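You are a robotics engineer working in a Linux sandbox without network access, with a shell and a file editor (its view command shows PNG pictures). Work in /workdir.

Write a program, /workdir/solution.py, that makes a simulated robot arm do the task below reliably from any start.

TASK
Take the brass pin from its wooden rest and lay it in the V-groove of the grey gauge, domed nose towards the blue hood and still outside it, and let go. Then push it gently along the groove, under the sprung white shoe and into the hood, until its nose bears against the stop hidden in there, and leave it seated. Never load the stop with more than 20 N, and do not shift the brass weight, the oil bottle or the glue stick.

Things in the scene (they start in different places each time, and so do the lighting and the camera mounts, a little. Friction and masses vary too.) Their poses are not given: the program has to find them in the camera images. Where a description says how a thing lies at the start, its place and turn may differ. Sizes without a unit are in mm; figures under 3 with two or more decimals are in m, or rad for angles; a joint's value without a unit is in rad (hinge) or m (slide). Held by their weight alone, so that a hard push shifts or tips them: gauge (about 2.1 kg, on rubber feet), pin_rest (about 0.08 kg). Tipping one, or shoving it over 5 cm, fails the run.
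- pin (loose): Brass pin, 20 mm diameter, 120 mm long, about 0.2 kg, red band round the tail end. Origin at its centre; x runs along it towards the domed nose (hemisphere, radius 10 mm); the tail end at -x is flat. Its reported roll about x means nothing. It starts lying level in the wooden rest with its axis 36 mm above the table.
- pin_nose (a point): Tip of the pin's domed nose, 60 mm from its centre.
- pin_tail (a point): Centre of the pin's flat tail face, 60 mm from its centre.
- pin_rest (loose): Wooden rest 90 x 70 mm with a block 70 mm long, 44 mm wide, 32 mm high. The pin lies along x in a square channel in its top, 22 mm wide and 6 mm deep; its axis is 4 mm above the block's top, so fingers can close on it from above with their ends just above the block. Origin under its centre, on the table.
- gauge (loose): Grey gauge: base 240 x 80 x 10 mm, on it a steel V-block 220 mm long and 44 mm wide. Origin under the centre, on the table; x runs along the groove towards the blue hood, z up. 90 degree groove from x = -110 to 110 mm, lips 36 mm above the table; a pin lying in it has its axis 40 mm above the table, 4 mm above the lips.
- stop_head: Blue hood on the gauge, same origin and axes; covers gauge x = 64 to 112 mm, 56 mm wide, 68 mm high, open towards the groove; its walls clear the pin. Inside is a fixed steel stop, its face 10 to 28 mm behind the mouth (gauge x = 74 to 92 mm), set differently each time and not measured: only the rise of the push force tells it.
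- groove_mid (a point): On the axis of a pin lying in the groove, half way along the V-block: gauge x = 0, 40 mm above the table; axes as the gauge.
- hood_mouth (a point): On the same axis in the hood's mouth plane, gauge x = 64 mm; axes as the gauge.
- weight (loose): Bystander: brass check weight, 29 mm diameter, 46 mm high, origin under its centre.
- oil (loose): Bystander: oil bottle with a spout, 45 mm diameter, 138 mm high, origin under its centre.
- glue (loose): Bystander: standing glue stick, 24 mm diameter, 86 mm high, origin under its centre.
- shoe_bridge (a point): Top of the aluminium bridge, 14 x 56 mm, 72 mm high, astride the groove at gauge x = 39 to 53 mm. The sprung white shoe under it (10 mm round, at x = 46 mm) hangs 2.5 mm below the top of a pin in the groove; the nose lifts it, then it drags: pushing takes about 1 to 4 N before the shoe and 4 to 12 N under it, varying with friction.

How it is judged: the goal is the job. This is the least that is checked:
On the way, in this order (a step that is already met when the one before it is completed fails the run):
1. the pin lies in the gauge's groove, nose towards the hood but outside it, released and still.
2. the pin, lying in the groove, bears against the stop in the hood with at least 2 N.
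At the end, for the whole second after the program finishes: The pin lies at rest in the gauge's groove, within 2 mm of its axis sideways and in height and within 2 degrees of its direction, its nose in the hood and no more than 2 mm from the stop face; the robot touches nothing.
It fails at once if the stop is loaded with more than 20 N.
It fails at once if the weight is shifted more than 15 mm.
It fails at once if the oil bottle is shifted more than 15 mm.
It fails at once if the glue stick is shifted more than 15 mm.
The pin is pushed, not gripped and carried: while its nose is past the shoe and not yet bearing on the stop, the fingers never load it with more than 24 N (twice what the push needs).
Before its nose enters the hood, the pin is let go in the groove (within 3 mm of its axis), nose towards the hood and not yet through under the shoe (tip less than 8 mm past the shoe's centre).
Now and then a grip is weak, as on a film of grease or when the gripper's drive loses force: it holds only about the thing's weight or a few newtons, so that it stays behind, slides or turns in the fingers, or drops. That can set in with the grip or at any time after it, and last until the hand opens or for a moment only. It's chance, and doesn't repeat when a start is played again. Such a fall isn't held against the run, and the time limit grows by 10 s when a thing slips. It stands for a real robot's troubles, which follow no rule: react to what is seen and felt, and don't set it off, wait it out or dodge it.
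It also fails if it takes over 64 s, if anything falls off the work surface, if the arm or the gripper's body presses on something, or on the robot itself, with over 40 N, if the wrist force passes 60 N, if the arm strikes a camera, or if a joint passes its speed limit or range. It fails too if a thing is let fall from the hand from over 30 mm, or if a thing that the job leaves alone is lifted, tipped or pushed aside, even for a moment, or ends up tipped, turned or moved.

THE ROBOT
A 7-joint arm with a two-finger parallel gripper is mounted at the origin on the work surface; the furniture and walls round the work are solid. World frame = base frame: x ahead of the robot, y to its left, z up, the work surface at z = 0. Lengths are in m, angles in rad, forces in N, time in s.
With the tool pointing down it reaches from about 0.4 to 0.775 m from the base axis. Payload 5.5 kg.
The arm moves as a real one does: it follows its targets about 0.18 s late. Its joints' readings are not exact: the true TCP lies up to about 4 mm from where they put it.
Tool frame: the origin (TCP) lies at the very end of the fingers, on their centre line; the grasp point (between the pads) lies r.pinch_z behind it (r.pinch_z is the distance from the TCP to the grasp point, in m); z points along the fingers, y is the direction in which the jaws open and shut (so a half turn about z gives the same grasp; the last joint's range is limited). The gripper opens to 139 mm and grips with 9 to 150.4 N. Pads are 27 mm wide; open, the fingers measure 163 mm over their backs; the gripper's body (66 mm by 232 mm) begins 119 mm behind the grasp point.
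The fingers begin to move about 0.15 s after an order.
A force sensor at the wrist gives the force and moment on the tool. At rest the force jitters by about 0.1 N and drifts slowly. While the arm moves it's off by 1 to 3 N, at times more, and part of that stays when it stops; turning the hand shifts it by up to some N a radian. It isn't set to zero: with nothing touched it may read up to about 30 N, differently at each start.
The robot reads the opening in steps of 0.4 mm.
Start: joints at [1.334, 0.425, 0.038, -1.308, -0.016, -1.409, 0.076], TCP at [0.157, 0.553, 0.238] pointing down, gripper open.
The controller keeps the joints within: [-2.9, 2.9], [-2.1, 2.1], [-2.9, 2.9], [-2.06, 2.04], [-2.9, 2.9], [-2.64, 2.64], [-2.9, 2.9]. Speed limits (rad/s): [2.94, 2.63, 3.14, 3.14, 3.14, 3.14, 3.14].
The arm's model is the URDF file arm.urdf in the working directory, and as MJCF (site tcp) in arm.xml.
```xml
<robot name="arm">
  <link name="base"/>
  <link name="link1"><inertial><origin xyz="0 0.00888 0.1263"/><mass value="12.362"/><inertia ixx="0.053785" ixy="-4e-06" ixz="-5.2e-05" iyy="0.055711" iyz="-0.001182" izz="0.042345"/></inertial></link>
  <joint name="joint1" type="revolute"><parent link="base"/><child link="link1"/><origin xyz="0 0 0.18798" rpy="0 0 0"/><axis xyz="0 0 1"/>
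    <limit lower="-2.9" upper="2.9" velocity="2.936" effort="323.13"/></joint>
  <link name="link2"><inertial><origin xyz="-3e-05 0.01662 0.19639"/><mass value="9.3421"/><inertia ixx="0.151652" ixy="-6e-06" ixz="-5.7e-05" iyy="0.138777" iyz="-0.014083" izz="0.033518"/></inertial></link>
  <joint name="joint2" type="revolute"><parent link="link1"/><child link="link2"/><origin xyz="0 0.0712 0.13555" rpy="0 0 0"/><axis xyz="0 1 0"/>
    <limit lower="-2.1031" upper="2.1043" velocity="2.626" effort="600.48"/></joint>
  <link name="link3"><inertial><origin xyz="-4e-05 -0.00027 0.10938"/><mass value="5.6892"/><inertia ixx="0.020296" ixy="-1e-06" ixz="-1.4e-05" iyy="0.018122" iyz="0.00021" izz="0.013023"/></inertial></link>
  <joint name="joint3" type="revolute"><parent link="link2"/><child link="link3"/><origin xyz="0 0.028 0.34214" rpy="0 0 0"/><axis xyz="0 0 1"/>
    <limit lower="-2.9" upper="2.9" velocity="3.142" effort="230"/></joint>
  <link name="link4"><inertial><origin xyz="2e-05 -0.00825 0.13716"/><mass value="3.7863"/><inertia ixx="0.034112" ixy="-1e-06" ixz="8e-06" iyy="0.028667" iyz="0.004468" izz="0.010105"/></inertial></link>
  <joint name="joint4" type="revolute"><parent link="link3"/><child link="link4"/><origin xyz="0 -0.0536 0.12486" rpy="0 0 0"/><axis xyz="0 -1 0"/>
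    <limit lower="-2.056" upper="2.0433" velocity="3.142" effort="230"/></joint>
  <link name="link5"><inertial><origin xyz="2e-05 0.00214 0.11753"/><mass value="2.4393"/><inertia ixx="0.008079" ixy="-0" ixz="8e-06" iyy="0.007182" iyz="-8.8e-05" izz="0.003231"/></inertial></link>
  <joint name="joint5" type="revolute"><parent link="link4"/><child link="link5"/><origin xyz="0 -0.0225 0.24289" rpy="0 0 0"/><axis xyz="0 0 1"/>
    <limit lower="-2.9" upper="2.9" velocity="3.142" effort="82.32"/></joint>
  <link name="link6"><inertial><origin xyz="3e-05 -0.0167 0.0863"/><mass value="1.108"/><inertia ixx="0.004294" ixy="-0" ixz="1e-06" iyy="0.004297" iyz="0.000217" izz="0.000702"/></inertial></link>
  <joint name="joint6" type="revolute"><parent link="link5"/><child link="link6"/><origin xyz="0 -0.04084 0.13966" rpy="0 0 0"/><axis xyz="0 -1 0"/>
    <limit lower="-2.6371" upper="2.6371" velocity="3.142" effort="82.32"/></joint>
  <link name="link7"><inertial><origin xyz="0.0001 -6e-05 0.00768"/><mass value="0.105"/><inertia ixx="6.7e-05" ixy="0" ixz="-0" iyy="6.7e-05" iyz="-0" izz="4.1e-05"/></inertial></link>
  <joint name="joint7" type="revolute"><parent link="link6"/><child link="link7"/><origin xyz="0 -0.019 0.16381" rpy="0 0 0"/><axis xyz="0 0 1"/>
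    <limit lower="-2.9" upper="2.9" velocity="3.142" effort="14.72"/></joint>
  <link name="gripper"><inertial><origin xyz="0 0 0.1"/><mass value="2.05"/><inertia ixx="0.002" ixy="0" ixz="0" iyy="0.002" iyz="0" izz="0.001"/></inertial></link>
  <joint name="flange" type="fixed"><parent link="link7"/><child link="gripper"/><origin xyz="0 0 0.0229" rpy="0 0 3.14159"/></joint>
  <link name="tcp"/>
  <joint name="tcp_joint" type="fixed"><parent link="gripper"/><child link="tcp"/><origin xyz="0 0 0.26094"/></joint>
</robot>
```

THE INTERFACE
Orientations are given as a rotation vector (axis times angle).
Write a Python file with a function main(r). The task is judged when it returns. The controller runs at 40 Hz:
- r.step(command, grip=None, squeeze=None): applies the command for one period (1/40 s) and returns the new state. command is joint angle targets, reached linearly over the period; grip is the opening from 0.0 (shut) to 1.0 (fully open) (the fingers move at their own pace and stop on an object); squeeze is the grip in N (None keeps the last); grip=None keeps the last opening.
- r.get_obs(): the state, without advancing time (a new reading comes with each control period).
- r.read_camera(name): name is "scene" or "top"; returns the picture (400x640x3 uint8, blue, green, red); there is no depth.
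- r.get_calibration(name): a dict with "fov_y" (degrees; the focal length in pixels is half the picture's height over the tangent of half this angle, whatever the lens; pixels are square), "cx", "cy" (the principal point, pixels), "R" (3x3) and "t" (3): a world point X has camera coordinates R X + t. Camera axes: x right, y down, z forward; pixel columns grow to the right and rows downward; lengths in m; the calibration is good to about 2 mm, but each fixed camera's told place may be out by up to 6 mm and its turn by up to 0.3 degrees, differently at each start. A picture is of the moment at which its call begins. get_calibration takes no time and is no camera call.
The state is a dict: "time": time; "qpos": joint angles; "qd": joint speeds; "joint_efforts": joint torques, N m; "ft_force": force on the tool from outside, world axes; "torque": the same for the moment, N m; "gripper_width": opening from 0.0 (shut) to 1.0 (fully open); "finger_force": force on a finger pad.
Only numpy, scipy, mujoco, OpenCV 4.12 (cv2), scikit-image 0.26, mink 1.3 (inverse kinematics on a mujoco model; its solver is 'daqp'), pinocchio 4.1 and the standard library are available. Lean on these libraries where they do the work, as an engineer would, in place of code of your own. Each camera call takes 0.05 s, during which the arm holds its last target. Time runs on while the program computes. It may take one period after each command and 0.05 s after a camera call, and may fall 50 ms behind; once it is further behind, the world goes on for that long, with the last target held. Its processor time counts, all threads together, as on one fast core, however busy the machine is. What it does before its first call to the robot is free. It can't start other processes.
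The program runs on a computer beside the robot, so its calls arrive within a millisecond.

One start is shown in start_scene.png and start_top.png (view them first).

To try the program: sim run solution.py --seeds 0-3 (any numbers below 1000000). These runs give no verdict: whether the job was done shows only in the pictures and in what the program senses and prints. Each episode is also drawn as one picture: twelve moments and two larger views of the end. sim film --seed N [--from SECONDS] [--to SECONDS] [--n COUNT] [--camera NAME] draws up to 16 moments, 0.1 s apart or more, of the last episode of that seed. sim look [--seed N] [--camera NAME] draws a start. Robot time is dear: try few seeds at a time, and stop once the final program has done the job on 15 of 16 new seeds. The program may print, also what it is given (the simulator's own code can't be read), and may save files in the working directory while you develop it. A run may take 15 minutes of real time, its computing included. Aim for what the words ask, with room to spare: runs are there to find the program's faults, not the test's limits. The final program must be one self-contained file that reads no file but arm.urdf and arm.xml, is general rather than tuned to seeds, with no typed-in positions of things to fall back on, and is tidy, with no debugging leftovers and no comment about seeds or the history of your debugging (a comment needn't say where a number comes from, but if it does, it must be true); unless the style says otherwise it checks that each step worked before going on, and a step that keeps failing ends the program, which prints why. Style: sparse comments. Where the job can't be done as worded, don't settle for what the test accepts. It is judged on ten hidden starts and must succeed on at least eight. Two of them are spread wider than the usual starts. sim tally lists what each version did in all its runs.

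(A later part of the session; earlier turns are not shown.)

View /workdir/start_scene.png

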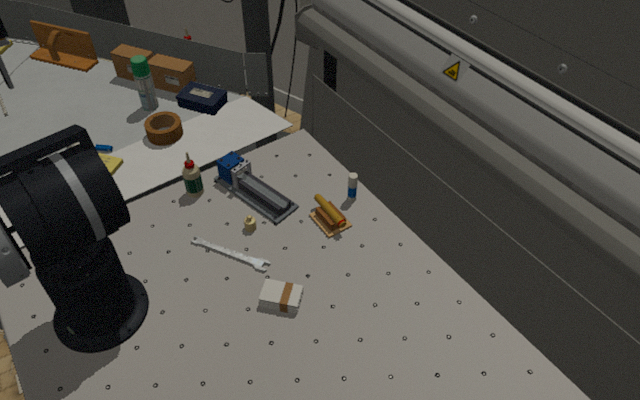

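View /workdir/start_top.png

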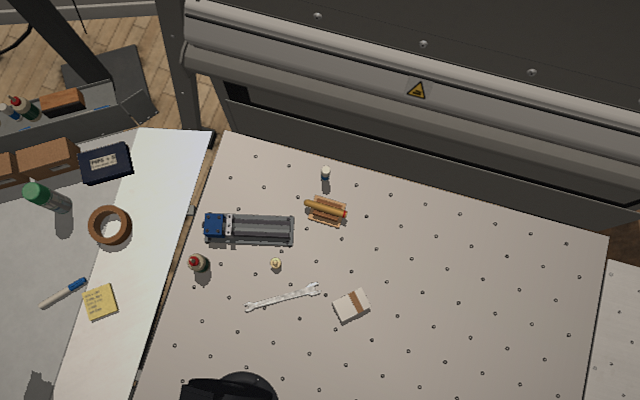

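```bash
cd /workdir; cat vis.py armx.py - > e2.py <<'E'
def main(r):
    A=Arm(r);n=heading(np.radians(-20));t=heading(np.radians(70));R=tool_frame(t);A.opening=0
    A.move(np.array([.42,.35,.22]),A.frame,1.3);A.move(n*.52+t*-.05+.18*UP,R,1.6);A.move(n*.57+t*-.3+.13*UP,R,1.2)
    for z in (.012,.034,.06,.09,.16,.24):
        A.move(n*.595+t*-.3+z*UP,R,.8);f0=A.wait(.4);T0=A.obs['torque']
        for i in range(250):
            A.target=A.target+n*.012*DT;A.step()
            if -(A.obs['ft_force']-f0)@n>4:break
        F=A.obs['ft_force']-f0;T=A.obs['torque']-T0
        print(z,A.pose()[0]@n+.116,F.round(1),(np.cross(F,T)/(F@F)).round(3))
        A.move(n*.595+t*-.3+z*UP,R,.5)
E
sim run e2.py --seeds 9
```

```text
seed 9: ran (25.82 s)
  peaks (forces smoothed over 0.04 s; joint_speed as a share of its limit): {'wrist_N': 20.51, 'joint_speed': 0.5}
  printed:
    0.012 0.72038687156285 [-5.2  2.   2.4] [-0.025  0.04  -0.088]
    0.034 0.7203689160479277 [-6.8  1.2  2. ] [-0.025  0.018 -0.098]
    0.06 0.7212786463244779 [-7.2  1.6  3.4] [-0.036  0.005 -0.078]
    0.09 0.7274797626382489 [-8.2  3.8  2.7] [ 0.007  0.036 -0.029]
    0.16 0.7274357674007471 [-7.3  2.4  1.6] [-0.01   0.033 -0.094]
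    0.24 0.7587568908194317 [-4.   1.5  1.9] [-0.024  0.045 -0.086]
seed 9 drawn, picture: /workdir/pics/film_14_9.png
1 run
```

```bash
cd /workdir; for s in 106 108 111 114 123 131 139 151 163 167 171 177; do sim run cap.py --seeds $s >/dev/null; done; python -c "
from util import *
t=[]
for k in range(12,24):
  d=load(k);t.append(np.hstack([d['top'][0][110:290,160:460],d['scene'][0][120:300,160:460]]))
cv2.imwrite('z.png',np.vstack([np.hstack(t[i:i+3]) for i in range(0,12,3)]))"
```

View /workdir/z.png

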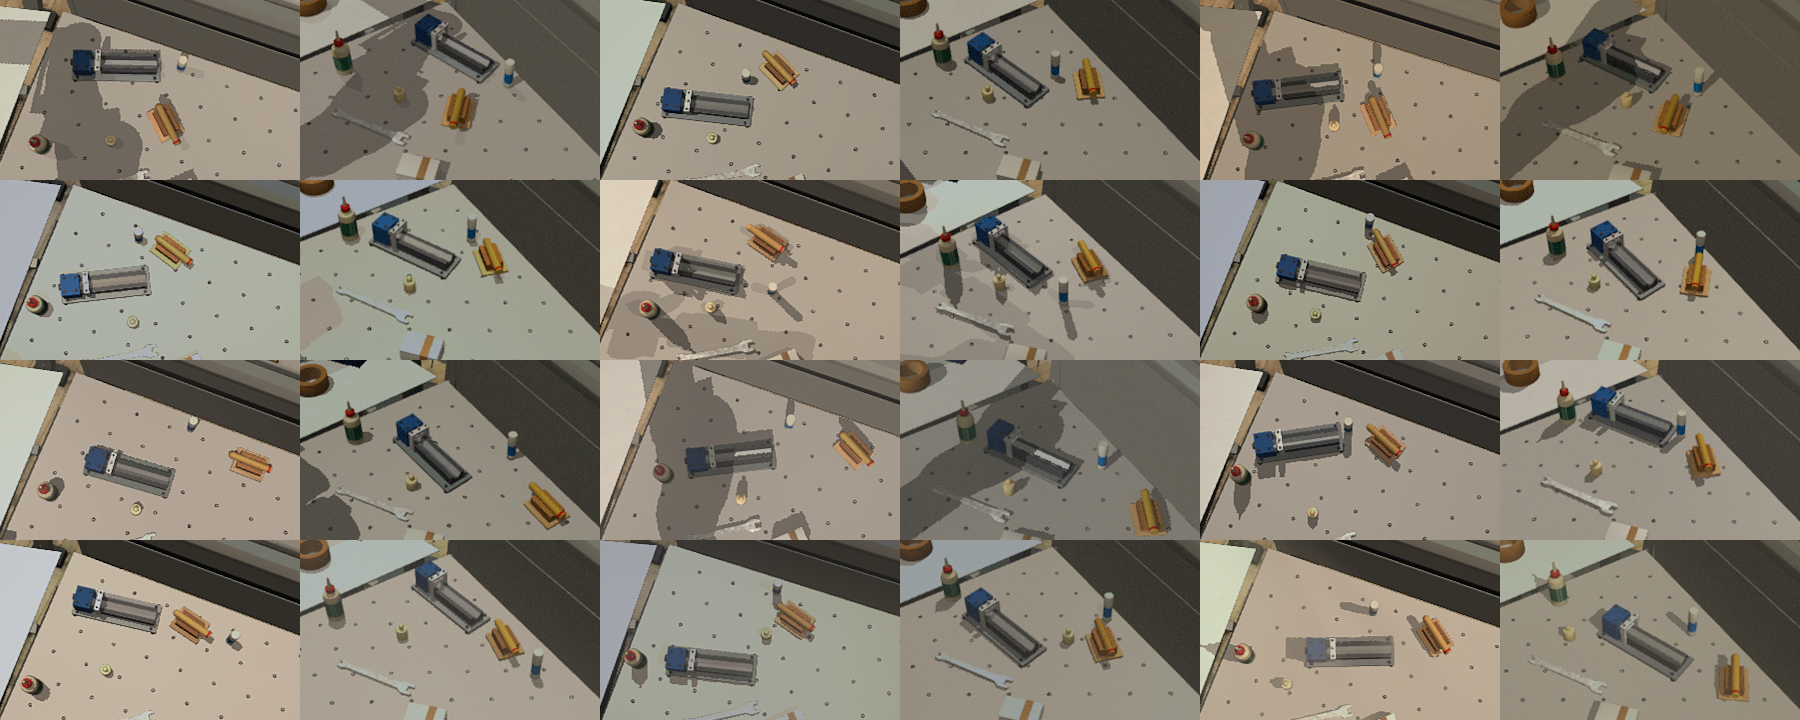

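```bash
cd /workdir; cat > solution.py <<'E'
"""Lay the brass pin in the gauge's groove and push it home against the hidden stop.

The cameras find everything; three touches on the gauge then tie the arm to the cameras.
The pin is taken by its ends where there is room, because that keeps the long side of the
gripper's body parallel to the machine behind the table.
"""
from collections import deque, namedtuple

import cv2
import mink
import mujoco
import numpy as np
from scipy.optimize import minimize
from scipy.spatial.transform import Rotation

cv2.setNumThreads(1)

MM = 1e-3
DT = 1 / 40
UP = np.array([0.0, 0.0, 1.0])

PIN_RADIUS, PIN_HALF = 10 * MM, 60 * MM
REST_AXIS_Z, GROOVE_AXIS_Z, LIP_Z = 36 * MM, 40 * MM, 36 * MM
BLOCK_HALF, BRIDGE_X, SHOE_X = 22 * MM, 39 * MM, 46 * MM
STOP_NEAR, STOP_FAR = 74 * MM, 92 * MM
LAY_X = -42 * MM

FULL_OPENING, FINGER_THICK, FINGER_HALF = 139 * MM, 12 * MM, 13.5 * MM
GRIP, LIGHT_GRIP = 40.0, 9.0
SEAT_FORCE, MOST_PUSH = 4.5, 21.0
PIN_SEEN = 0.06
ATTEMPTS = 4

Pin = namedtuple("Pin", "centre axis score")
Grasp = namedtuple("Grasp", "tcp frame width opening")
# An upright prism: a rectangle of the given half sizes, grown by the radius.
Solid = namedtuple("Solid", "centre yaw half radius top")


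class Failure(Exception):
    pass


def heading(yaw, pitch=0.0):
    return np.stack([np.cos(yaw) * np.cos(pitch), np.sin(yaw) * np.cos(pitch),
                     np.sin(pitch) + 0 * yaw], axis=-1)


def bearing(v):
    return np.arctan2(v[1], v[0])


def wrap(angle):
    return (angle + np.pi) % (2 * np.pi) - np.pi


def turn(angle, axis=UP):
    return Rotation.from_rotvec(angle * axis).as_matrix()


def unit(v):
    return v / np.linalg.norm(v, axis=-1, keepdims=True)


def lattice(*axes):
    return np.stack(np.meshgrid(*axes, indexing="ij"), -1).reshape(-1, len(axes))


def refine(cost, start, steps):
    """Nelder-Mead, restarted once, in units of the given steps."""
    x, steps = np.array(start, float), np.array(steps)
    for size in (1.0, 0.4):
        simplex = size * np.vstack([np.zeros(len(x)), np.eye(len(x))])
        found = minimize(lambda u: cost(x + u * steps), simplex[0], method="Nelder-Mead",
                         options=dict(initial_simplex=simplex, xatol=0.04, fatol=np.inf))
        x = x + found.x * steps
    return x, found.fun


# ---------------------------------------------------------------- seeing

class Camera:
    def __init__(self, robot, name):
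        cal = robot.get_calibration(name)
        f = 200 / np.tan(np.radians(cal["fov_y"]) / 2)
        self.robot, self.name = robot, name
        self.matrix = np.array([[f, 0, cal["cx"]], [0, f, cal["cy"]], [0, 0, 1]]) @ cal["R"]
        self.eye = -np.asarray(cal["R"]).T @ cal["t"]
        self.balance = None

    def shoot(self, frames=1):
        image = sum(self.robot.read_camera(self.name).astype(np.float32) for _ in range(frames)) / frames
        if self.balance is None:
            # The bare table fills most of the lower middle of both pictures.
            self.balance = 150 / np.median(image[240::4, 200:440:4], axis=(0, 1))
        self.image = image * self.balance
        b, g, r = cv2.split(self.image)
        total = b + g + r + 60
        self.blue = (b - r) / total
        self.red = (r - g - 1.5 * np.maximum(g - b, 0)) / total
        self.yellow = (g - b - 0.5 * np.abs(r - g)) / total
        self.light = np.log(total)

    def project(self, points):
        p = (points - self.eye) @ self.matrix.T
        return p[..., :2] / p[..., 2:]

    def locate(self, pixel, z):
        ray = np.linalg.solve(self.matrix, [*pixel, 1.0])
        return self.eye + ray * (z - self.eye[2]) / ray[2]

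    def sample(self, channel, points):
        """The channel's values at n x m x 3 world points."""
        return cv2.remap(channel, self.project(points).astype(np.float32), None, cv2.INTER_LINEAR)

    def blobs(self, mask, z, least, most):
        """Pixel centres of the blobs of the given area that lie about within reach."""
        _, _, stats, centres = cv2.connectedComponentsWithStats(mask.astype(np.uint8))
        return [c for c, area in zip(centres[1:], stats[1:, cv2.CC_STAT_AREA])
                if least <= area <= most and 0.2 < np.hypot(*self.locate(c, z)[:2]) < 0.9]


def box_faces(x0, x1, half, z0, z1):
    corners = [(x0, -half), (x1, -half), (x1, half), (x0, half)]
    sides = [[(*p, z0), (*q, z0), (*q, z1), (*p, z1)] for p, q in zip(corners, corners[1:] + corners[:1])]
    return sides + [[(*p, z1) for p in corners]]


def gauge_faces():
    """The gauge's faces in painting order."""
    profile = [(-22, 36), (-10, 36), (0, 26), (10, 36), (22, 36)]
    strips = list(zip(profile, profile[1:]))
    tops = [[(-110, *p), (64, *p), (64, *q), (-110, *q)] for p, q in strips]
    ends = [[(-110, q[0], 10), (-110, p[0], 10), (-110, *p), (-110, *q)] for p, q in strips]
    return MM * np.array(box_faces(-120, 120, 40, 2, 10) + tops[1:3] + box_faces(-110, 64, 22, 10, 36)[:3]
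                         + ends + tops[::3] + box_faces(64, 112, 28, 10, 68)
                         + box_faces(39, 53, 28, 10, 72)[:3:2] + box_faces(39, 53, 28, 62, 72))


def fit_gauge(cam, pose):
    """The pose (x, y, yaw) at which each face of the model covers an evenly coloured region."""
    zoom, tile, model = 3, 36, gauge_faces()

    def placed(p):
        return model @ turn(p[2]).T + (p[0], p[1], 0)

    outline = cam.project(placed(pose).reshape(-1, 3))
    lo, hi = np.maximum(outline.min(0).astype(int) - 6, 0), outline.max(0).astype(int) + 6
    crop = cv2.resize(cam.image[lo[1]:hi[1], lo[0]:hi[0]], None, fx=zoom, fy=zoom)

    def paint(p):
        faces = placed(p)
        px = np.round(((cam.project(faces) - lo + 0.5) * zoom - 0.5) * 16).astype(np.int32)
        normals = np.cross(faces[:, 1] - faces[:, 0], faces[:, 2] - faces[:, 0])
        labels = np.zeros(crop.shape[:2], np.uint8)
        for i in np.flatnonzero((normals * (cam.eye - faces[:, 0])).sum(1) > 0):
            cv2.fillConvexPoly(labels, px[i], int(i) + 1, cv2.LINE_8, 4)
        return labels

    rows, cols = np.nonzero(cv2.dilate(paint(pose), np.ones((8 * zoom + 1,) * 2)))
    pixels = rows * crop.shape[1] + cols
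    tiles = (rows // tile * (crop.shape[1] // tile + 1) + cols // tile) * (len(model) + 1)
    colours = np.log(crop[rows, cols][:, ::2].T + 25.0).astype(float, order="C")

    def scatter(p):
        region = tiles + paint(p).ravel()[pixels]
        count = np.bincount(region) + 1e-9
        return -sum((np.bincount(region, c) ** 2 / count).sum() for c in colours)

    return refine(scatter, pose, [4 * MM, 4 * MM, 0.03])[0]


def find_gauge(top):
    """Rough pose: from the blue hood, the way in which a light groove runs between dark lips."""
    yaw, shift = lattice(np.radians(np.arange(0, 360, 2)), np.arange(-6, 7, 3) * MM).T
    along, across = heading(yaw), heading(yaw + np.pi / 2)
    best_score, best = 0.03, None
    for pixel in top.blobs(top.blue > 0.08, 60 * MM, 150, 900):
        origin = top.locate(pixel, 60 * MM) * (1, 1, 0) - 88 * MM * along + shift[:, None] * across

        def stripe(y, z):
            line = along[:, None] * np.linspace(-100, 25, 20)[:, None] + across[:, None] * y + z * UP
            return top.sample(top.light, origin[:, None] + line * MM)

        lips = np.maximum(stripe(-16, 36), stripe(16, 36))
        groove = np.maximum(stripe(-5, 31), stripe(5, 31))
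        table = np.minimum(stripe(-55, 0), stripe(55, 0))
        score = np.minimum(np.median(groove - lips, axis=1), np.median(table - lips, axis=1))
        i = score.argmax()
        if score[i] > best_score:
            best_score, best = score[i], np.r_[origin[i, :2], yaw[i]]
    if best is None:
        raise Failure("the gauge is not to be seen")
    return best


def find_edge(top, middle):
    """The table's far edge, the first long straight line beyond the work: outward normal and distance."""
    def step(yaw, distance):
        normal, along = heading(yaw), heading(yaw + np.pi / 2)
        foot = normal * distance[:, None] + along * (along @ middle)[:, None]
        line = foot[:, None] + along[:, None] * np.linspace(-0.45, 0.15, 25)[:, None]
        lit = [top.sample(top.light, line + d * MM * normal[:, None]) for d in (-9, -3, 3, 9)]
        return np.abs(lit[0] + lit[1] - lit[2] - lit[3]) / 2

    yaw, distance = lattice(bearing(middle) + np.radians(np.arange(-40, 41)),
                            np.linalg.norm(middle) + np.arange(0, 0.35, 0.005)).T
    score = np.percentile(step(yaw, distance), 20, axis=1)
    if score.max() < 0.06:
        raise Failure("the table's far edge is not to be seen")
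    beyond = distance - heading(yaw) @ middle
    i = np.argmax(score * (beyond < beyond[score >= 0.06].min() + 20 * MM))
    p, _ = refine(lambda p: -step(p[:1], p[1:]).mean(), [yaw[i], distance[i]], [0.01, 3 * MM])
    return heading(p[0]), p[1]


def find_post(cams, colour, spots, radius, z):
    """The spot on which both cameras see a cylinder of this colour at height z."""
    score = 0
    for cam in cams:
        view = unit((cam.eye - spots) * (1, 1, 0))
        side = np.cross(UP, view)
        offsets = np.array([(0.8, 0), (0.6, 0.6), (0.6, -0.6), (0, 1.6), (0, -1.6)]) * radius
        seen = cam.sample(getattr(cam, colour), (spots + z * UP)[:, None] + offsets @ np.stack([view, side], 1))
        score = score + np.sqrt(np.maximum(seen[:, :3].mean(1) - seen[:, 3:].max(1), 0))
    near = (score > 0.9 * score.max()) & (np.linalg.norm(spots - spots[score.argmax()], axis=1) < radius)
    return spots[near].mean(0)


def pin_match(cam, centre, axis):
    """How well pins (n x 3 centres and axes) explain a yellow bar with a red band at its tail."""
    view = unit(cam.eye - centre)
    side = unit(np.cross(axis, view))
    basis = np.stack([axis, side, np.cross(side, axis), np.cross(view, side)], 1)

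    def read(channel, offsets):
        return cam.sample(channel, centre[:, None] + offsets @ basis)

    bar = read(cam.yellow, BAR_POINTS).reshape(len(axis), -1, len(BAR_WEIGHTS)) @ BAR_WEIGHTS
    nose = read(cam.yellow, NOSE_POINTS).reshape(-1, 2, 4).mean(2)
    band = read(cam.red, BAND_POINTS).reshape(-1, 2, 3).mean(2)
    return (0.5 * (bar.mean(1) + np.sort(bar)[:, :6].mean(1))
            + 0.2 * (nose[:, 0] - nose[:, 1]) + 0.15 * (band[:, 0] - band[:, 1]))


# Offsets from the pin's centre: along it, sideways, out towards the camera, on past the nose as seen.
BAR_POINTS = MM * lattice(np.linspace(-42, 50, 12), [-15, -12.5, -7, -3.5, 0, 3.5, 7, 12.5, 15], [0], [0])
BAR_WEIGHTS = np.array([-0.25] * 2 + [0.2] * 5 + [-0.25] * 2)
NOSE_POINTS = MM * lattice([50], [-3, 3], [0], [3, 7, 13, 17])[[0, 1, 4, 5, 2, 3, 6, 7]]
BAND_POINTS = MM * lattice([-53, -44], [-4, 0, 4], [9.5], [0])


def fit_pin(cams, pin, free="x y z yaw pitch"):
    """Refine the named coordinates of the pin."""
    start = np.r_[pin.centre, bearing(pin.axis), np.arcsin(pin.axis[2]) if "pitch" in free else 0]
    moves = np.diag([4 * MM] * 3 + [0.06] * 2)[[n in free.split() for n in ("x", "y", "z", "yaw", "pitch")]]

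    def cost(u):
        p = start + u @ moves
        return -np.mean([pin_match(cam, p[None, :3], heading(*p[3:])[None]) for cam in cams])

    u, value = refine(cost, np.zeros(len(moves)), np.ones(len(moves)))
    p = start + u @ moves
    return Pin(p[:3], heading(*p[3:]), -value)


def search_pin(cams, heights, pitches):
    """The best of the pins that lead away from a red spot, at the given centre heights and pitches."""
    yaw, pitch, z = lattice(np.radians(np.arange(0, 360, 4)), np.radians(pitches), heights).T
    possible = z - 50 * MM * np.abs(np.sin(pitch)) > 4 * MM
    axes, z = heading(yaw, pitch)[possible], z[possible]
    best = Pin(None, None, -np.inf)
    for cam in cams:
        spots = cam.blobs(cam.red > 0.06, 30 * MM, 2, 45)
        for pixel in sorted(spots, key=lambda p: -cam.red[round(p[1]), round(p[0])])[:4]:
            ray = unit(cam.locate(pixel, 0) - cam.eye)
            centres = cam.eye + ray * ((z - 53 * MM * axes[:, 2] - cam.eye[2]) / ray[2])[:, None] + 53 * MM * axes
            score = np.mean([pin_match(c, centres, axes) for c in cams], axis=0)
            i = score.argmax()
            if score[i] > best.score:
                best = Pin(centres[i], axes[i], score[i])
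    if best.centre is None:
        raise Failure("the pin is not to be seen")
    return best


def gap(solid, points):
    """Level distance of each point from the solid's outline."""
    local = np.abs((points - solid.centre) @ turn(solid.yaw))[:, :2] - solid.half
    return np.linalg.norm(np.maximum(local, 0), axis=1) + np.minimum(local.max(1), 0) - solid.radius


class Bench:
    """What the cameras know of the work place."""

    def __init__(self, robot):
        self.cams = self.top, self.scene = Camera(robot, "top"), Camera(robot, "scene")
        self.top.shoot()
        self.scene.shoot(3)
        self.place_gauge()
        self.pin = self.level_pin(search_pin(self.cams, [REST_AXIS_Z], [0]), REST_AXIS_Z)
        if self.pin.score < PIN_SEEN:
            raise Failure("the pin is not to be seen on its rest")
        self.wall_normal, self.wall = find_edge(self.top, (self.origin + self.pin.centre * (1, 1, 0)) / 2)
        # The rest is drawn long enough to hold wherever the pin lies along it.
        self.rest = [Solid(self.pin.centre, bearing(self.pin.axis), (x * MM, y * MM), 0, top * MM)
                     for x, y, top in ((55, 22, 32), (65, 35, 8))]
        self.gauge = [Solid(self.at(x * MM, 0, 0), self.yaw, (hx * MM, hy * MM), 0, top * MM)
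                      for x, hx, hy, top in ((0, 120, 40, 10), (0, 110, 22, 36), (75.5, 36.5, 28, 72))]
        self.bystanders = self.find_bystanders()

    def place_gauge(self):
        from_top = fit_gauge(self.top, find_gauge(self.top))
        from_scene = fit_gauge(self.scene, from_top)
        if np.hypot(*(from_top - from_scene)[:2]) > 30 * MM or abs(from_top[2] - from_scene[2]) > 0.05:
            raise Failure("the cameras disagree about the gauge")
        pose = (from_top + from_scene) / 2
        self.top.eye[:2] += (pose - from_top)[:2]
        self.scene.eye[:2] += (pose - from_scene)[:2]
        self.origin, self.yaw = np.r_[pose[:2], 0], pose[2]
        self.axes = turn(self.yaw)
        self.along, self.across = self.axes.T[:2]

    def find_bystanders(self):
        middle = (self.origin + self.pin.centre) * (0.5, 0.5, 0)
        spots = middle + lattice(np.arange(-0.3, 0.3, 0.005), np.arange(-0.35, 0.45, 0.005), [0])
        spots = spots[(spots @ self.wall_normal < self.wall) & (np.linalg.norm(spots, axis=1) > 0.25)
                      & (gap(self.gauge[0], spots) > 10 * MM) & (gap(self.rest[1], spots) > 0)]
        found = []
        # The oil's cap, the glue's label and the weight's body: colour, radius and height of each mark.
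        for colour, mark, z, radius, top in (("red", 12, 100, 22.5, 138), ("blue", 12, 27, 12, 86),
                                             ("yellow", 14.5, 20, 14.5, 46)):
            spot = find_post(self.cams, colour, spots, mark * MM, z * MM)
            found.append(Solid(spot, 0, (0, 0), radius * MM, top * MM))
            spots = spots[gap(found[-1], spots) > 20 * MM]
        return found

    def at(self, x, y, z):
        return self.origin + self.axes @ (x, y, z)

    def local(self, point):
        return (point - self.origin) @ self.axes

    def level_pin(self, pin, z):
        """Refine a pin known to lie level at height z, in each picture on its own."""
        start = fit_pin(self.cams, pin._replace(centre=self.top.locate(self.top.project(pin.centre), z)), "x y yaw")
        a, b = (fit_pin([cam], start, "x y yaw") for cam in self.cams)
        share = 0.5 + 0.5 * (a.score - b.score) / (abs(a.score) + abs(b.score))
        share = np.clip(share + 0.2, 0, 1)
        return Pin(share * a.centre + (1 - share) * b.centre, unit(share * a.axis + (1 - share) * b.axis),
                   (a.score + b.score) / 2)

    def find_loose_pin(self):
        """The pin wherever it has come to lie, and whether its height is known from what it lies on."""
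        for cam in self.cams:
            cam.shoot()
        pin = fit_pin(self.cams, search_pin(self.cams, np.arange(10, 55, 10) * MM, [0]), "x y z yaw")
        tilted = fit_pin(self.cams, search_pin(self.cams, np.arange(20, 55, 10) * MM, [-28, -14, 14, 28]))
        if tilted.score > 1.15 * pin.score:
            pin = tilted
        if pin.score < PIN_SEEN:
            raise Failure("the pin is not to be seen")
        heights = [PIN_RADIUS] + [z * MM for solid, z in ((self.gauge[0], 20), (self.gauge[1], 40), (self.rest[0], 36))
                                  if gap(solid, pin.centre[None])[0] < 0]
        z = min(heights, key=lambda h: abs(h - pin.centre[2]))
        on_lips = z == GROOVE_AXIS_Z and abs(pin.axis @ self.across) > 0.15
        z += 6 * MM * on_lips
        if abs(pin.axis[2]) < 0.08 and abs(z - pin.centre[2]) < 9 * MM:
            return self.level_pin(pin, z), True
        return pin, False

    def pin_in_groove(self, cams):
        """Gauge x of the pin's centre if it is seen lying in the groove, nose towards the hood."""
        centres = np.array([self.at(x, 0, GROOVE_AXIS_Z) for x in np.arange(-100, 0, 2) * MM])
        axes = np.tile(self.along, (len(centres), 1))
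        ahead, behind = (np.mean([pin_match(cam, centres, s * axes) for cam in cams], axis=0) for s in (1, -1))
        pin = fit_pin(cams, Pin(centres[ahead.argmax()], self.along, 0), "x y yaw")
        x, y, _ = self.local(pin.centre)
        straight = abs(y) < 4 * MM and abs(pin.axis @ self.across) < 0.06
        return x if straight and pin.score > max(PIN_SEEN, behind.max()) else None

    def wall_room(self, tcp, frame):
        return self.wall - np.max((tcp + BODY_POINTS @ frame.T) @ self.wall_normal)

    def room(self, tcp, frame, opening, solids):
        """Least level distance between the hand and the parts of the solids that are as high as it."""
        points = tcp + hand_points(opening) @ frame.T
        return min(np.min(gap(s, points), initial=1.0, where=points[:, 2] < s.top) for s in solids)


# ---------------------------------------------------------------- moving

BODY_POINTS = MM * lattice([-33, 0, 33], np.linspace(-116, 116, 13), [-130, -240])
FINGER_POINTS = lattice(np.linspace(-FINGER_HALF, FINGER_HALF, 5), [0, FINGER_THICK], -np.arange(0, 130, 10) * MM)
HAND_DOWN = np.diag([1.0, -1.0, -1.0])
# With the tool down the wrist cannot come nearer to the base axis than this.
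NEAREST = 0.425


def hand_points(opening):
    finger = FINGER_POINTS + (0, opening / 2, 0)
    return np.vstack([finger, finger * (1, -1, 1), BODY_POINTS])


def to_polar(tcp, frame):
    """Radius, bearing, height, wrist turn and tilt vector: coordinates that the joints follow smoothly."""
    tilt = Rotation.align_vectors([frame[:, 2]], [-UP])[0]
    twist = wrap(bearing(tilt.inv().apply(frame[:, 0])) - bearing(tcp))
    return np.r_[np.hypot(*tcp[:2]), bearing(tcp), tcp[2], twist, tilt.as_rotvec()]


def from_polar(p):
    return p[0] * heading(p[1]) + p[2] * UP, turn(1.0, p[4:]) @ turn(p[1] + p[3]) @ HAND_DOWN


def hand_frame(jaws, tcp):
    """Fingers down with the jaws opening along the given line, by the smaller turn of the wrist."""
    twist = wrap(2 * (bearing(jaws) + np.pi / 2 - bearing(tcp))) / 2
    return turn(bearing(tcp) + twist) @ HAND_DOWN


class Arm:
    def __init__(self, robot, bench):
        self.robot, self.bench = robot, bench
        self.model = mujoco.MjModel.from_xml_path("arm.xml")
        self.data = mujoco.MjData(self.model)
        self.config = mink.Configuration(self.model)
        self.tasks = [mink.FrameTask("tcp", "site", position_cost=1.0, orientation_cost=0.1),
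                      mink.PostureTask(self.model, cost=[0, 0, 0.01, 0, 0, 0, 0])]
        self.tasks[1].set_target(np.zeros(7))
        self.limits = [mink.ConfigurationLimit(self.model, min_distance_from_limits=0.01),
                       mink.VelocityLimit(self.model, {f"joint{i}": 2.3 for i in range(1, 8)})]
        self.obs = robot.get_obs()
        self.forces = deque([self.obs["ft_force"]], maxlen=5)
        self.config.update(self.obs["qpos"])
        self.offset = np.zeros(3)  # the cameras' world less the arm's own
        self.target = self.position()
        self.frame = self.data.site_xmat[0].reshape(3, 3).copy()
        self.opening, self.squeeze = FULL_OPENING, LIGHT_GRIP

    def position(self):
        self.data.qpos[:] = self.obs["qpos"]
        mujoco.mj_kinematics(self.model, self.data)
        return self.data.site_xpos[0] + self.offset

    def width(self):
        return self.obs["gripper_width"] * FULL_OPENING

    def force(self, samples=5):
        return np.mean(list(self.forces)[-samples:], axis=0)

    def correct(self, direction, true):
        """Take it that the TCP, which has just touched something, is `true` along the direction."""
        shift = direction * (true - self.touched @ direction)
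        if np.linalg.norm(shift) > 18 * MM:
            raise Failure("the gauge is not where the cameras saw it")
        self.offset, self.target = self.offset + shift, self.target + shift

    def step(self):
        pose = mink.SE3.from_rotation_and_translation(mink.SO3.from_matrix(self.frame), self.target - self.offset)
        self.tasks[0].set_target(pose)
        velocity = mink.solve_ik(self.config, self.tasks, DT, "daqp", 1e-7, limits=self.limits)
        self.config.integrate_inplace(velocity, DT)
        self.obs = self.robot.step(self.config.q, grip=min(self.opening / FULL_OPENING, 1.0), squeeze=self.squeeze)
        self.forces.append(self.obs["ft_force"])

    def wait(self, seconds):
        for _ in range(round(seconds / DT)):
            self.step()

    def route(self, tcp, frame, count):
        """Poses from here to there, drawn back wherever the hand would pass the table's far edge."""
        a, b = to_polar(self.target, self.frame), to_polar(tcp, frame)
        allowed = min(0, self.bench.wall_room(self.target, self.frame), self.bench.wall_room(tcp, frame))
        for u in np.linspace(0, 1, count + 1)[1:]:
            p, rotation = from_polar(a + (b - a) * u ** 3 * (10 - 15 * u + 6 * u * u))
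            yield p + self.bench.wall_normal * min(0, self.bench.wall_room(p, rotation) - allowed), rotation

    def move(self, tcp, frame=None, speed=0.35, until=None):
        """A smooth free move; returns False if `until` cut it short."""
        frame = self.frame if frame is None else frame
        swing = np.linalg.norm((to_polar(tcp, frame) - to_polar(self.target, self.frame))[3:])
        length = np.linalg.norm(tcp - self.target)
        seconds = max(0.3, length / speed, 2.2 * np.sqrt(length), swing / 1.0)
        for self.target, self.frame in self.route(tcp, frame, int(seconds / DT)):
            self.step()
            if until and until():
                return False
        return True

    def travel(self, tcp, frame, load=None, speed=0.35, until=None):
        """Rise, cross over whatever lies in the way, and come down to the pose."""
        def swept(p, rotation):
            held = np.empty((0, 3)) if load is None else load
            return p + np.vstack([hand_points(max(self.opening, self.width())), held]) @ rotation.T

        bench, height = self.bench, tcp[2]
        for p, rotation in self.route(tcp, frame, 25):
            points = swept(p, rotation)
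            for solid in bench.bystanders + bench.gauge + bench.rest:
                below = points[gap(solid, points) < 12 * MM, 2]
                height = max(height, p[2] + solid.top + 14 * MM - below.min(initial=np.inf))
        stops = [(tcp, frame)]
        if height > tcp[2] + 2 * MM:
            stops.insert(0, (np.r_[tcp[:2], height], frame))
        if height > self.target[2] + 2 * MM:
            stops.insert(0, (np.r_[self.target[:2], height], self.frame))
        return all(self.move(*stop, speed, until) for stop in stops)

    def glide(self, direction, distance, speed, limit, settle=0.3):
        """Creep along until the force against the motion passes the limit; True if it did."""
        self.wait(settle)
        zero, start = self.force(), self.target
        steps = max(1, int(np.ceil(distance / speed / DT)))
        for i in range(1, steps + 8):
            self.target = start + direction * distance * min(i / steps, 1)
            self.step()
            self.felt = self.force(1) - zero
            if -self.felt @ direction > limit:
                self.touched = self.position()
                self.target = self.target + direction * ((self.touched - self.target) @ direction - 0.5 * MM)
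                return True
        return False


# ---------------------------------------------------------------- the job

def feel_gauge(arm, bench):
    """Touch the lips, the bridge and the V-block's side with shut fingers to learn the arm's offset."""
    def touch(direction, true, what):
        if not arm.glide(direction, 30 * MM, (6 if direction[2] else 9) * MM, 1.5):
            raise Failure(f"did not feel {what}")
        arm.correct(direction, true @ direction)

    frame = hand_frame(bench.along, bench.origin)
    arm.opening = 0.0
    arm.move(bench.at(0, 0, 0.17), frame, speed=0.4)
    arm.move(bench.at(5 * MM, 0, LIP_Z + 8 * MM))
    touch(-UP, LIP_Z * UP, "the gauge's lips")
    arm.move(bench.at(BRIDGE_X - FINGER_THICK - 14 * MM, 0, 62 * MM))
    touch(bench.along, bench.at(BRIDGE_X - FINGER_THICK, 0, 0), "the bridge")

    def room(spot):
        tcp = bench.at(*spot)
        return min(bench.room(tcp, frame, 0, bench.bystanders + bench.rest) - 10 * MM,
                   bench.wall_room(tcp, frame), np.hypot(*tcp[:2]) - NEAREST, 10 * MM) + 0.01 * spot[0]

    beside = BLOCK_HALF + FINGER_HALF
    x, y, z = max(lattice(np.arange(-90, 20, 15) * MM, np.array([-1, 1]) * (beside + 13 * MM), [29 * MM]), key=room)
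    arm.move(bench.at(x, y, 54 * MM))
    arm.move(bench.at(x, y, z))
    touch(-np.sign(y) * bench.across, bench.at(x, np.sign(y) * beside, 0), "the V-block's side")
    arm.move(bench.at(x, np.sign(y) * (beside + 4 * MM), 58 * MM))


def pin_frame(axis):
    side = unit(np.cross(UP, axis))
    return np.column_stack([axis, side, np.cross(axis, side)])


def lay_pose(bench, pin, grasp):
    """The hand's pose that puts the held pin in the groove, leaning only as far as the machine demands."""
    carry = bench.axes @ pin_frame(pin.axis).T
    down = carry @ grasp.frame[:, 2]
    upright = -np.arctan2(down @ bench.across, -down[2])
    for lean in np.radians(np.arange(0, 21, 2)) * np.sign(bench.wall_normal @ bench.across):
        rotation = turn(upright + lean, bench.along) @ carry
        tcp = bench.at(LAY_X, 0, GROOVE_AXIS_Z) + rotation @ (grasp.tcp - pin.centre)
        if bench.wall_room(tcp, rotation @ grasp.frame) > 0:
            break
    return tcp, rotation @ grasp.frame


def plan_grasp(bench, pin, depth):
    """The cheapest grip, by the ends or by the sides, that leaves room round the hand."""
    side, up = pin_frame(pin.axis).T[1:]
    bystanders = [s._replace(top=s.top + 8 * MM) for s in bench.bystanders]
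    options = [(pin.axis, 2 * PIN_HALF, FULL_OPENING - 2 * MM, roll, shift, 0)
               for roll, shift in lattice(np.arange(-45, 46, 5), [0, -4, 4])]
    options += [(side, 2 * PIN_RADIUS, 36 * MM, roll, 0, 4) for roll in np.arange(-20, 21, 2.5)]
    best_cost, best = np.inf, None
    for jaws, width, opening, roll, shift, cost in options:
        rolled = turn(np.radians(roll), pin.axis)
        frame = rolled @ np.column_stack([np.cross(jaws, -up), jaws, -up])
        sunk = depth if jaws is pin.axis else max(depth - 20 * MM * abs(np.sin(np.radians(roll))), 1.5 * MM)
        tcp = pin.centre + frame @ (shift * MM, 0, sunk)
        if np.min((tcp + hand_points(opening) @ frame.T)[:, 2]) < 1 * MM:
            tcp -= frame[:, 2] * (sunk - 2.5 * MM)
        lowest = np.min((tcp + hand_points(opening) @ frame.T)[:, 2])
        wrist = tcp - 0.45 * frame[:, 2]
        shortfall = np.maximum([-bench.wall_room(tcp, frame), -lowest * 3,
                                8 * MM - bench.room(tcp, frame, opening, bystanders),
                                2 * MM - bench.room(tcp, frame, opening, bench.gauge + bench.rest),
                                (NEAREST - np.hypot(*wrist[:2])) / 4], 0)
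        cost += abs(roll) / 10 + abs(shift) / 2 + 2 * shortfall.sum() / MM
        if cost < best_cost and shortfall.max() < 7 * MM:
            best_cost, best = cost, Grasp(tcp, frame, width, opening)
    if best is None:
        raise Failure("there is no room for the hand round the pin")

    def wrist_turn(grasp):
        return max(abs(to_polar(grasp.tcp, grasp.frame)[3]), abs(to_polar(*lay_pose(bench, pin, grasp))[3]))

    return min(best, best._replace(frame=best.frame * (-1, -1, 1)), key=wrist_turn)


def pick(arm, grasp):
    """Close on the pin; True if the fingers stop at its size."""
    approach = grasp.frame[:, 2]
    arm.opening, arm.squeeze = grasp.opening, LIGHT_GRIP
    arm.travel(grasp.tcp - 20 * MM * approach, grasp.frame)
    if arm.glide(approach, 20 * MM, 18 * MM, 4.0) and (grasp.tcp - arm.touched) @ approach > 4 * MM:
        return False
    while arm.opening > grasp.width - 8 * MM:
        arm.opening -= 40 * MM * DT
        arm.step()
    arm.wait(0.2)
    arm.squeeze = GRIP
    arm.wait(0.25)
    return abs(arm.width() - grasp.width) < 2.5 * MM


def carry_and_lay(arm, bench, pin, grasp):
    """Bring the pin down into the groove; False if it is lost on the way."""
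    def lost():
        return arm.width() < grasp.width - 4 * MM

    tcp, frame = lay_pose(bench, pin, grasp)
    rod = lattice(np.linspace(-PIN_HALF, PIN_HALF, 13), [-PIN_RADIUS, PIN_RADIUS], [-PIN_RADIUS])
    load = (pin.centre + rod @ pin_frame(pin.axis).T - grasp.tcp) @ grasp.frame
    if not (arm.move(arm.target - 22 * MM * grasp.frame[:, 2], speed=0.04, until=lost)
            and arm.travel(tcp + 30 * MM * UP, frame, load, speed=0.2, until=lost)
            and arm.move(tcp + 8 * MM * UP, until=lost)):
        return False
    if arm.glide(-UP, 12 * MM, 6 * MM, 2.0) and not lost():
        sideways = arm.felt @ bench.across
        if abs(sideways) > 0.3 * arm.felt[2] and arm.touched[2] > tcp[2] + 1 * MM:
            # It has met one flank of the V: follow that down to the other.
            arm.glide(unit(np.sign(sideways) * bench.across - UP), 7 * MM, 6 * MM, 2.0, settle=0.15)
    return not lost()


def let_go(arm, grasp):
    """Open a little and draw the fingers straight back."""
    arm.squeeze = LIGHT_GRIP
    arm.opening = min(max(arm.width(), grasp.width) + 8 * MM, FULL_OPENING)
    arm.wait(0.45)
    arm.move(arm.target - 45 * MM * arm.frame[:, 2])


def look_for_pin(arm, bench):
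    """Take the arm out of the picture and find the pin once it lies still."""
    aside = 0.52 * heading(bearing(bench.origin) + 0.6) + 0.2 * UP
    arm.move(np.r_[arm.target[:2], 0.16])
    arm.move(aside, hand_frame(bench.along, aside), speed=0.4)
    for _ in range(4):
        arm.wait(0.2)
        pin, level = bench.find_loose_pin()
        arm.wait(0.1)
        for cam in bench.cams:
            cam.shoot()
        before, now = pin, fit_pin(bench.cams, pin)
        if now.score > 0.8 * before.score and np.linalg.norm((now.centre - before.centre)[:2]) < 5 * MM:
            return pin, level
    raise Failure("the pin does not come to rest")


def place_pin(arm, bench):
    """Get the pin into the groove, taking it up again if it slips; returns its centre's gauge x."""
    pin, level = bench.pin, True
    for _ in range(ATTEMPTS):
        grasp = plan_grasp(bench, pin, (3 if level else 7) * MM)
        laid = pick(arm, grasp) and carry_and_lay(arm, bench, pin, grasp)
        let_go(arm, grasp)
        if laid:
            bench.scene.shoot(2)
            x = bench.pin_in_groove([bench.scene])
            if x is not None and abs(x - LAY_X) < 15 * MM:
                return x
        print("the pin is not in the groove: looking for it")
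        pin, level = look_for_pin(arm, bench)
        x = bench.pin_in_groove(bench.cams)
        if x is not None and LAY_X - 10 * MM < x < SHOE_X - PIN_HALF:
            return x
    raise Failure(f"could not lay the pin in the groove in {ATTEMPTS} attempts")


def push_home(arm, bench, x):
    """Push the tail with the back of a shut finger until the force rises above the shoe's drag."""
    reach = FINGER_THICK + 2 * PIN_HALF
    behind = x - PIN_HALF - FINGER_THICK - 5 * MM
    start = bench.at(behind, 0, LIP_Z + 2 * MM)
    arm.opening = 0.0
    arm.move(start + 20 * MM * UP, hand_frame(bench.along, start))
    if arm.glide(-UP, 20 * MM, 18 * MM, 4.0) and arm.touched[2] > start[2] + 1 * MM:
        raise Failure("the fingers could not get down behind the pin")
    zero, drags, nose = arm.force(), [], behind + reach
    while True:
        speed = np.interp(nose, [SHOE_X - 12 * MM, SHOE_X - 6 * MM, STOP_NEAR - 10 * MM, STOP_NEAR - 4 * MM],
                          [14 * MM, 7 * MM, 7 * MM, 3.5 * MM])
        arm.target = arm.target + bench.along * speed * DT
        arm.step()
        nose = bench.local(arm.position())[0] + reach
        push = (zero - arm.force(2)) @ bench.along
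        if nose > STOP_NEAR - 5 * MM and drags and push > np.median(drags) + SEAT_FORCE:
            break
        if push > MOST_PUSH or nose > STOP_FAR + 5 * MM:
            arm.move(arm.target - 8 * MM * bench.along)
            raise Failure(f"no stop felt: {push:.1f} N with the nose at gauge x = {nose / MM:.0f} mm")
        if nose > SHOE_X + 12 * MM:
            drags = drags[-60:] + [push]
    arm.wait(0.4)
    load = (zero - arm.force()) @ bench.along - np.median(drags)
    nose = bench.local(arm.position())[0] + reach
    arm.move(arm.target - 8 * MM * bench.along)
    arm.move(arm.target + 60 * MM * UP)
    arm.wait(0.3)
    print(f"seated: nose at gauge x = {nose / MM:.1f} mm, drag {np.median(drags):.1f} N, stop loaded with {load:.1f} N")


def main(r):
    try:
        bench = Bench(r)
        arm = Arm(r, bench)
        feel_gauge(arm, bench)
        push_home(arm, bench, place_pin(arm, bench))
    except Failure as why:
        print(f"stopped: {why}")
E
cat > t1.py <<'E'
from util import *; from solution import *; import time,sys
tiles=[];N=len(glob.glob('data/*'))
for k in range(N):
  d=load(k);t=time.time()
  try: b=Bench(Fake(d))
  except Failure as e: print(k,e);continue
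  t1=time.time();p=b.pin
  a,c=(fit_pin([cam],p,'x y yaw') for cam in b.cams)
  try:
    g=plan_grasp(b,p,.003);tcp,fr=lay_pose(b,p,g)
    s='w %.0f tilt %.0f shift %.0f wall %.0f by %.0f | lay tilt %.0f wall %.0f by %.0f tw %.1f %.1f'%(g.width*1e3,np.degrees(np.arccos(-g.frame[2,2])),(g.tcp-p.centre)@g.frame[:,0]*1e3,b.wall_room(g.tcp,g.frame)*1e3,b.room(g.tcp,g.frame,g.opening,b.bystanders)*1e3,np.degrees(np.arccos(-fr[2,2].clip(-1,1))),b.wall_room(tcp,fr)*1e3,b.room(b.at(-.119,0,.038),hand_frame(b.along,tcp),0,b.bystanders)*1e3,to_polar(g.tcp,g.frame)[3],to_polar(tcp,fr)[3])
  except Failure as e: s=str(e)
  print(k,'edge %.1f %.3f'%(np.degrees(bearing(b.wall_normal)),b.wall),'pin %.2f %.2f'%(a.score,c.score),((a.centre-c.centre)[:2]*1e3).round(1),np.degrees(bearing(a.axis)-bearing(c.axis)).round(1),s,'t %.2f %.2f'%(t1-t,time.time()-t1))
  im=np.clip(b.scene.image,0,255).astype('u1');im=cv2.resize(im[125:295,170:430],None,fx=1.5,fy=1.5)
  for o in b.bystanders:
    u=((b.scene.project(np.array([o.centre,o.centre+o.top*UP]))-[170,125]+.5)*1.5).astype(int);cv2.line(im,u[0],u[1],(255,0,255))
  tiles.append(im)
tiles+=[tiles[0]*0]*(-len(tiles)%5)
cv2.imwrite('z.png',np.vstack([np.hstack(tiles[i:i+5]) for i in range(0,len(tiles),5)]))
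E
python t1.py
```

View /workdir/z.png

```text
0 edge -20.2 0.711 pin 0.17 0.20 [-0.1 -0. ] -0.0 w 120 tilt 0 shift 0 wall 13 by 35 | lay tilt 0 wall 84 by 36 tw -0.1 0.0 t 0.25 0.07
1 edge -20.1 0.708 pin 0.13 0.20 [ 0.5 -0.7] 1.3 w 120 tilt 0 shift 0 wall 68 by 43 | lay tilt 0 wall 69 by 89 tw -0.1 0.4 t 0.24 0.07
2 edge -20.0 0.718 pin 0.14 0.21 [14.  -5.9] -1.9 w 120 tilt 0 shift 0 wall 124 by 91 | lay tilt 0 wall 48 by 4 tw -0.2 -0.1 t 0.24 0.07
3 edge -19.8 0.711 pin 0.15 0.22 [-0.6 -1.7] 0.9 w 120 tilt 0 shift 0 wall 53 by 77 | lay tilt 0 wall 119 by 138 tw -0.3 0.2 t 0.24 0.07
4 edge -20.3 0.703 pin 0.16 0.20 [-0.7  1.8] 1.2 w 120 tilt 0 shift 0 wall 146 by 120 | lay tilt 0 wall 72 by 100 tw 0.2 0.1 t 0.23 0.07
5 edge -20.3 0.708 pin 0.19 0.28 [-3.6  1.5] 0.2 w 20 tilt 0 shift 0 wall 25 by 41 | lay tilt 12 wall 2 by 47 tw 0.8 1.6 t 0.22 0.07
6 edge -19.8 0.713 pin 0.12 0.18 [-1.2 -1.1] -1.0 w 120 tilt 0 shift 0 wall 104 by 69 | lay tilt 0 wall 95 by 106 tw 0.2 0.2 t 0.23 0.06
7 edge -20.0 0.710 pin 0.18 0.22 [-0.3 -0.4] -0.6 w 120 tilt 0 shift 0 wall 6 by 66 | lay tilt 0 wall 189 by 159 tw -0.2 0.2 t 0.23 0.07
8 edge -20.1 0.713 pin 0.16 0.18 [-2.4 -2.8] 0.7 w 20 tilt 0 shift 0 wall 21 by 43 | lay tilt 0 wall 117 by 113 tw 0.7 2.0 t 0.25 0.07
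9 edge -20.3 0.712 pin 0.15 0.24 [0.2 0.4] 1.9 w 20 tilt 0 shift 0 wall 95 by 42 | lay tilt 0 wall 61 by 42 tw -2.1 -1.0 t 0.24 0.07
10 edge -20.1 0.711 pin 0.14 0.18 [0.8 0. ] 0.4 w 20 tilt 0 shift 0 wall 110 by 43 | lay tilt 10 wall 3 by 25 tw 1.3 1.7 t 0.23 0.07
11 edge -19.9 0.702 pin 0.16 0.23 [-2.9 -3.4] -0.3 there is no room for the hand round the pin t 0.21 0.07
12 edge -20.3 0.709 pin 0.16 0.22 [0.  0.8] 0.1 w 20 tilt 0 shift 0 wall 103 by 44 | lay tilt 14 wall 1 by 33 tw 1.0 1.8 t 0.24 0.06
13 edge -19.8 0.708 pin 0.15 0.23 [-0.3 -1.3] -0.8 there is no room for the hand round the pin t 0.26 0.07
14 edge -20.1 0.711 pin 0.15 0.23 [ 0.1 -0.5] -0.8 w 20 tilt 0 shift 0 wall 97 by 43 | lay tilt 0 wall 58 by 42 tw 0.9 1.8 t 0.26 0.06
15 edge -19.9 0.704 pin 0.17 0.20 [ 0.1 -1. ] 0.2 w 120 tilt 0 shift 0 wall 23 by 9 | lay tilt 0 wall 135 by 91 tw -0.2 0.4 t 0.24 0.06
16 edge -19.7 0.710 pin 0.15 0.20 [ 1.4 10.2] 0.3 there is no room for the hand round the pin t 0.25 0.07
17 edge -19.9 0.708 pin 0.18 0.32 [-1.3 -0.2] -0.3 w 20 tilt 12 shift -0 wall -3 by 63 | lay tilt 0 wall 94 by 117 tw 1.0 1.7 t 0.22 0.06
18 edge -19.9 0.712 pin 0.14 0.25 [-0.9 -0.8] -0.4 w 120 tilt 0 shift 0 wall 38 by 88 | lay tilt 0 wall 165 by 87 tw 0.4 0.1 t 0.23 0.07
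19 edge -19.9 0.707 pin 0.15 0.21 [ 2.7 -1.7] -0.1 w 120 tilt 5 shift -0 wall 4 by 100 | lay tilt 0 wall 112 by 55 tw -0.1 0.5 t 0.23 0.06
20 edge -19.8 0.716 pin 0.16 0.19 [ 1.8 -1.2] 1.9 w 20 tilt 12 shift 0 wall -6 by 42 | lay tilt 0 wall 32 by -2 tw -1.8 -1.2 t 0.25 0.07
21 edge -20.0 0.715 pin 0.16 0.19 [-0.7 -0.4] 0.1 w 120 tilt 0 shift 0 wall 25 by 22 | lay tilt 0 wall 63 by 182 tw -0.1 0.1 t 0.24 0.06
22 edge -19.8 0.712 pin 0.09 0.16 [ 1.5 -0.2] 1.8 w 120 tilt 0 shift 0 wall 31 by 11 | lay tilt 0 wall 224 by 78 tw -0.1 0.2 t 0.25 0.07
23 edge -20.1 0.720 pin 0.14 0.18 [11.8  0.2] 0.8 w 120 tilt 5 shift 0 wall 2 by 102 | lay tilt 0 wall 117 by 93 tw -0.3 0.5 t 0.24 0.07
```

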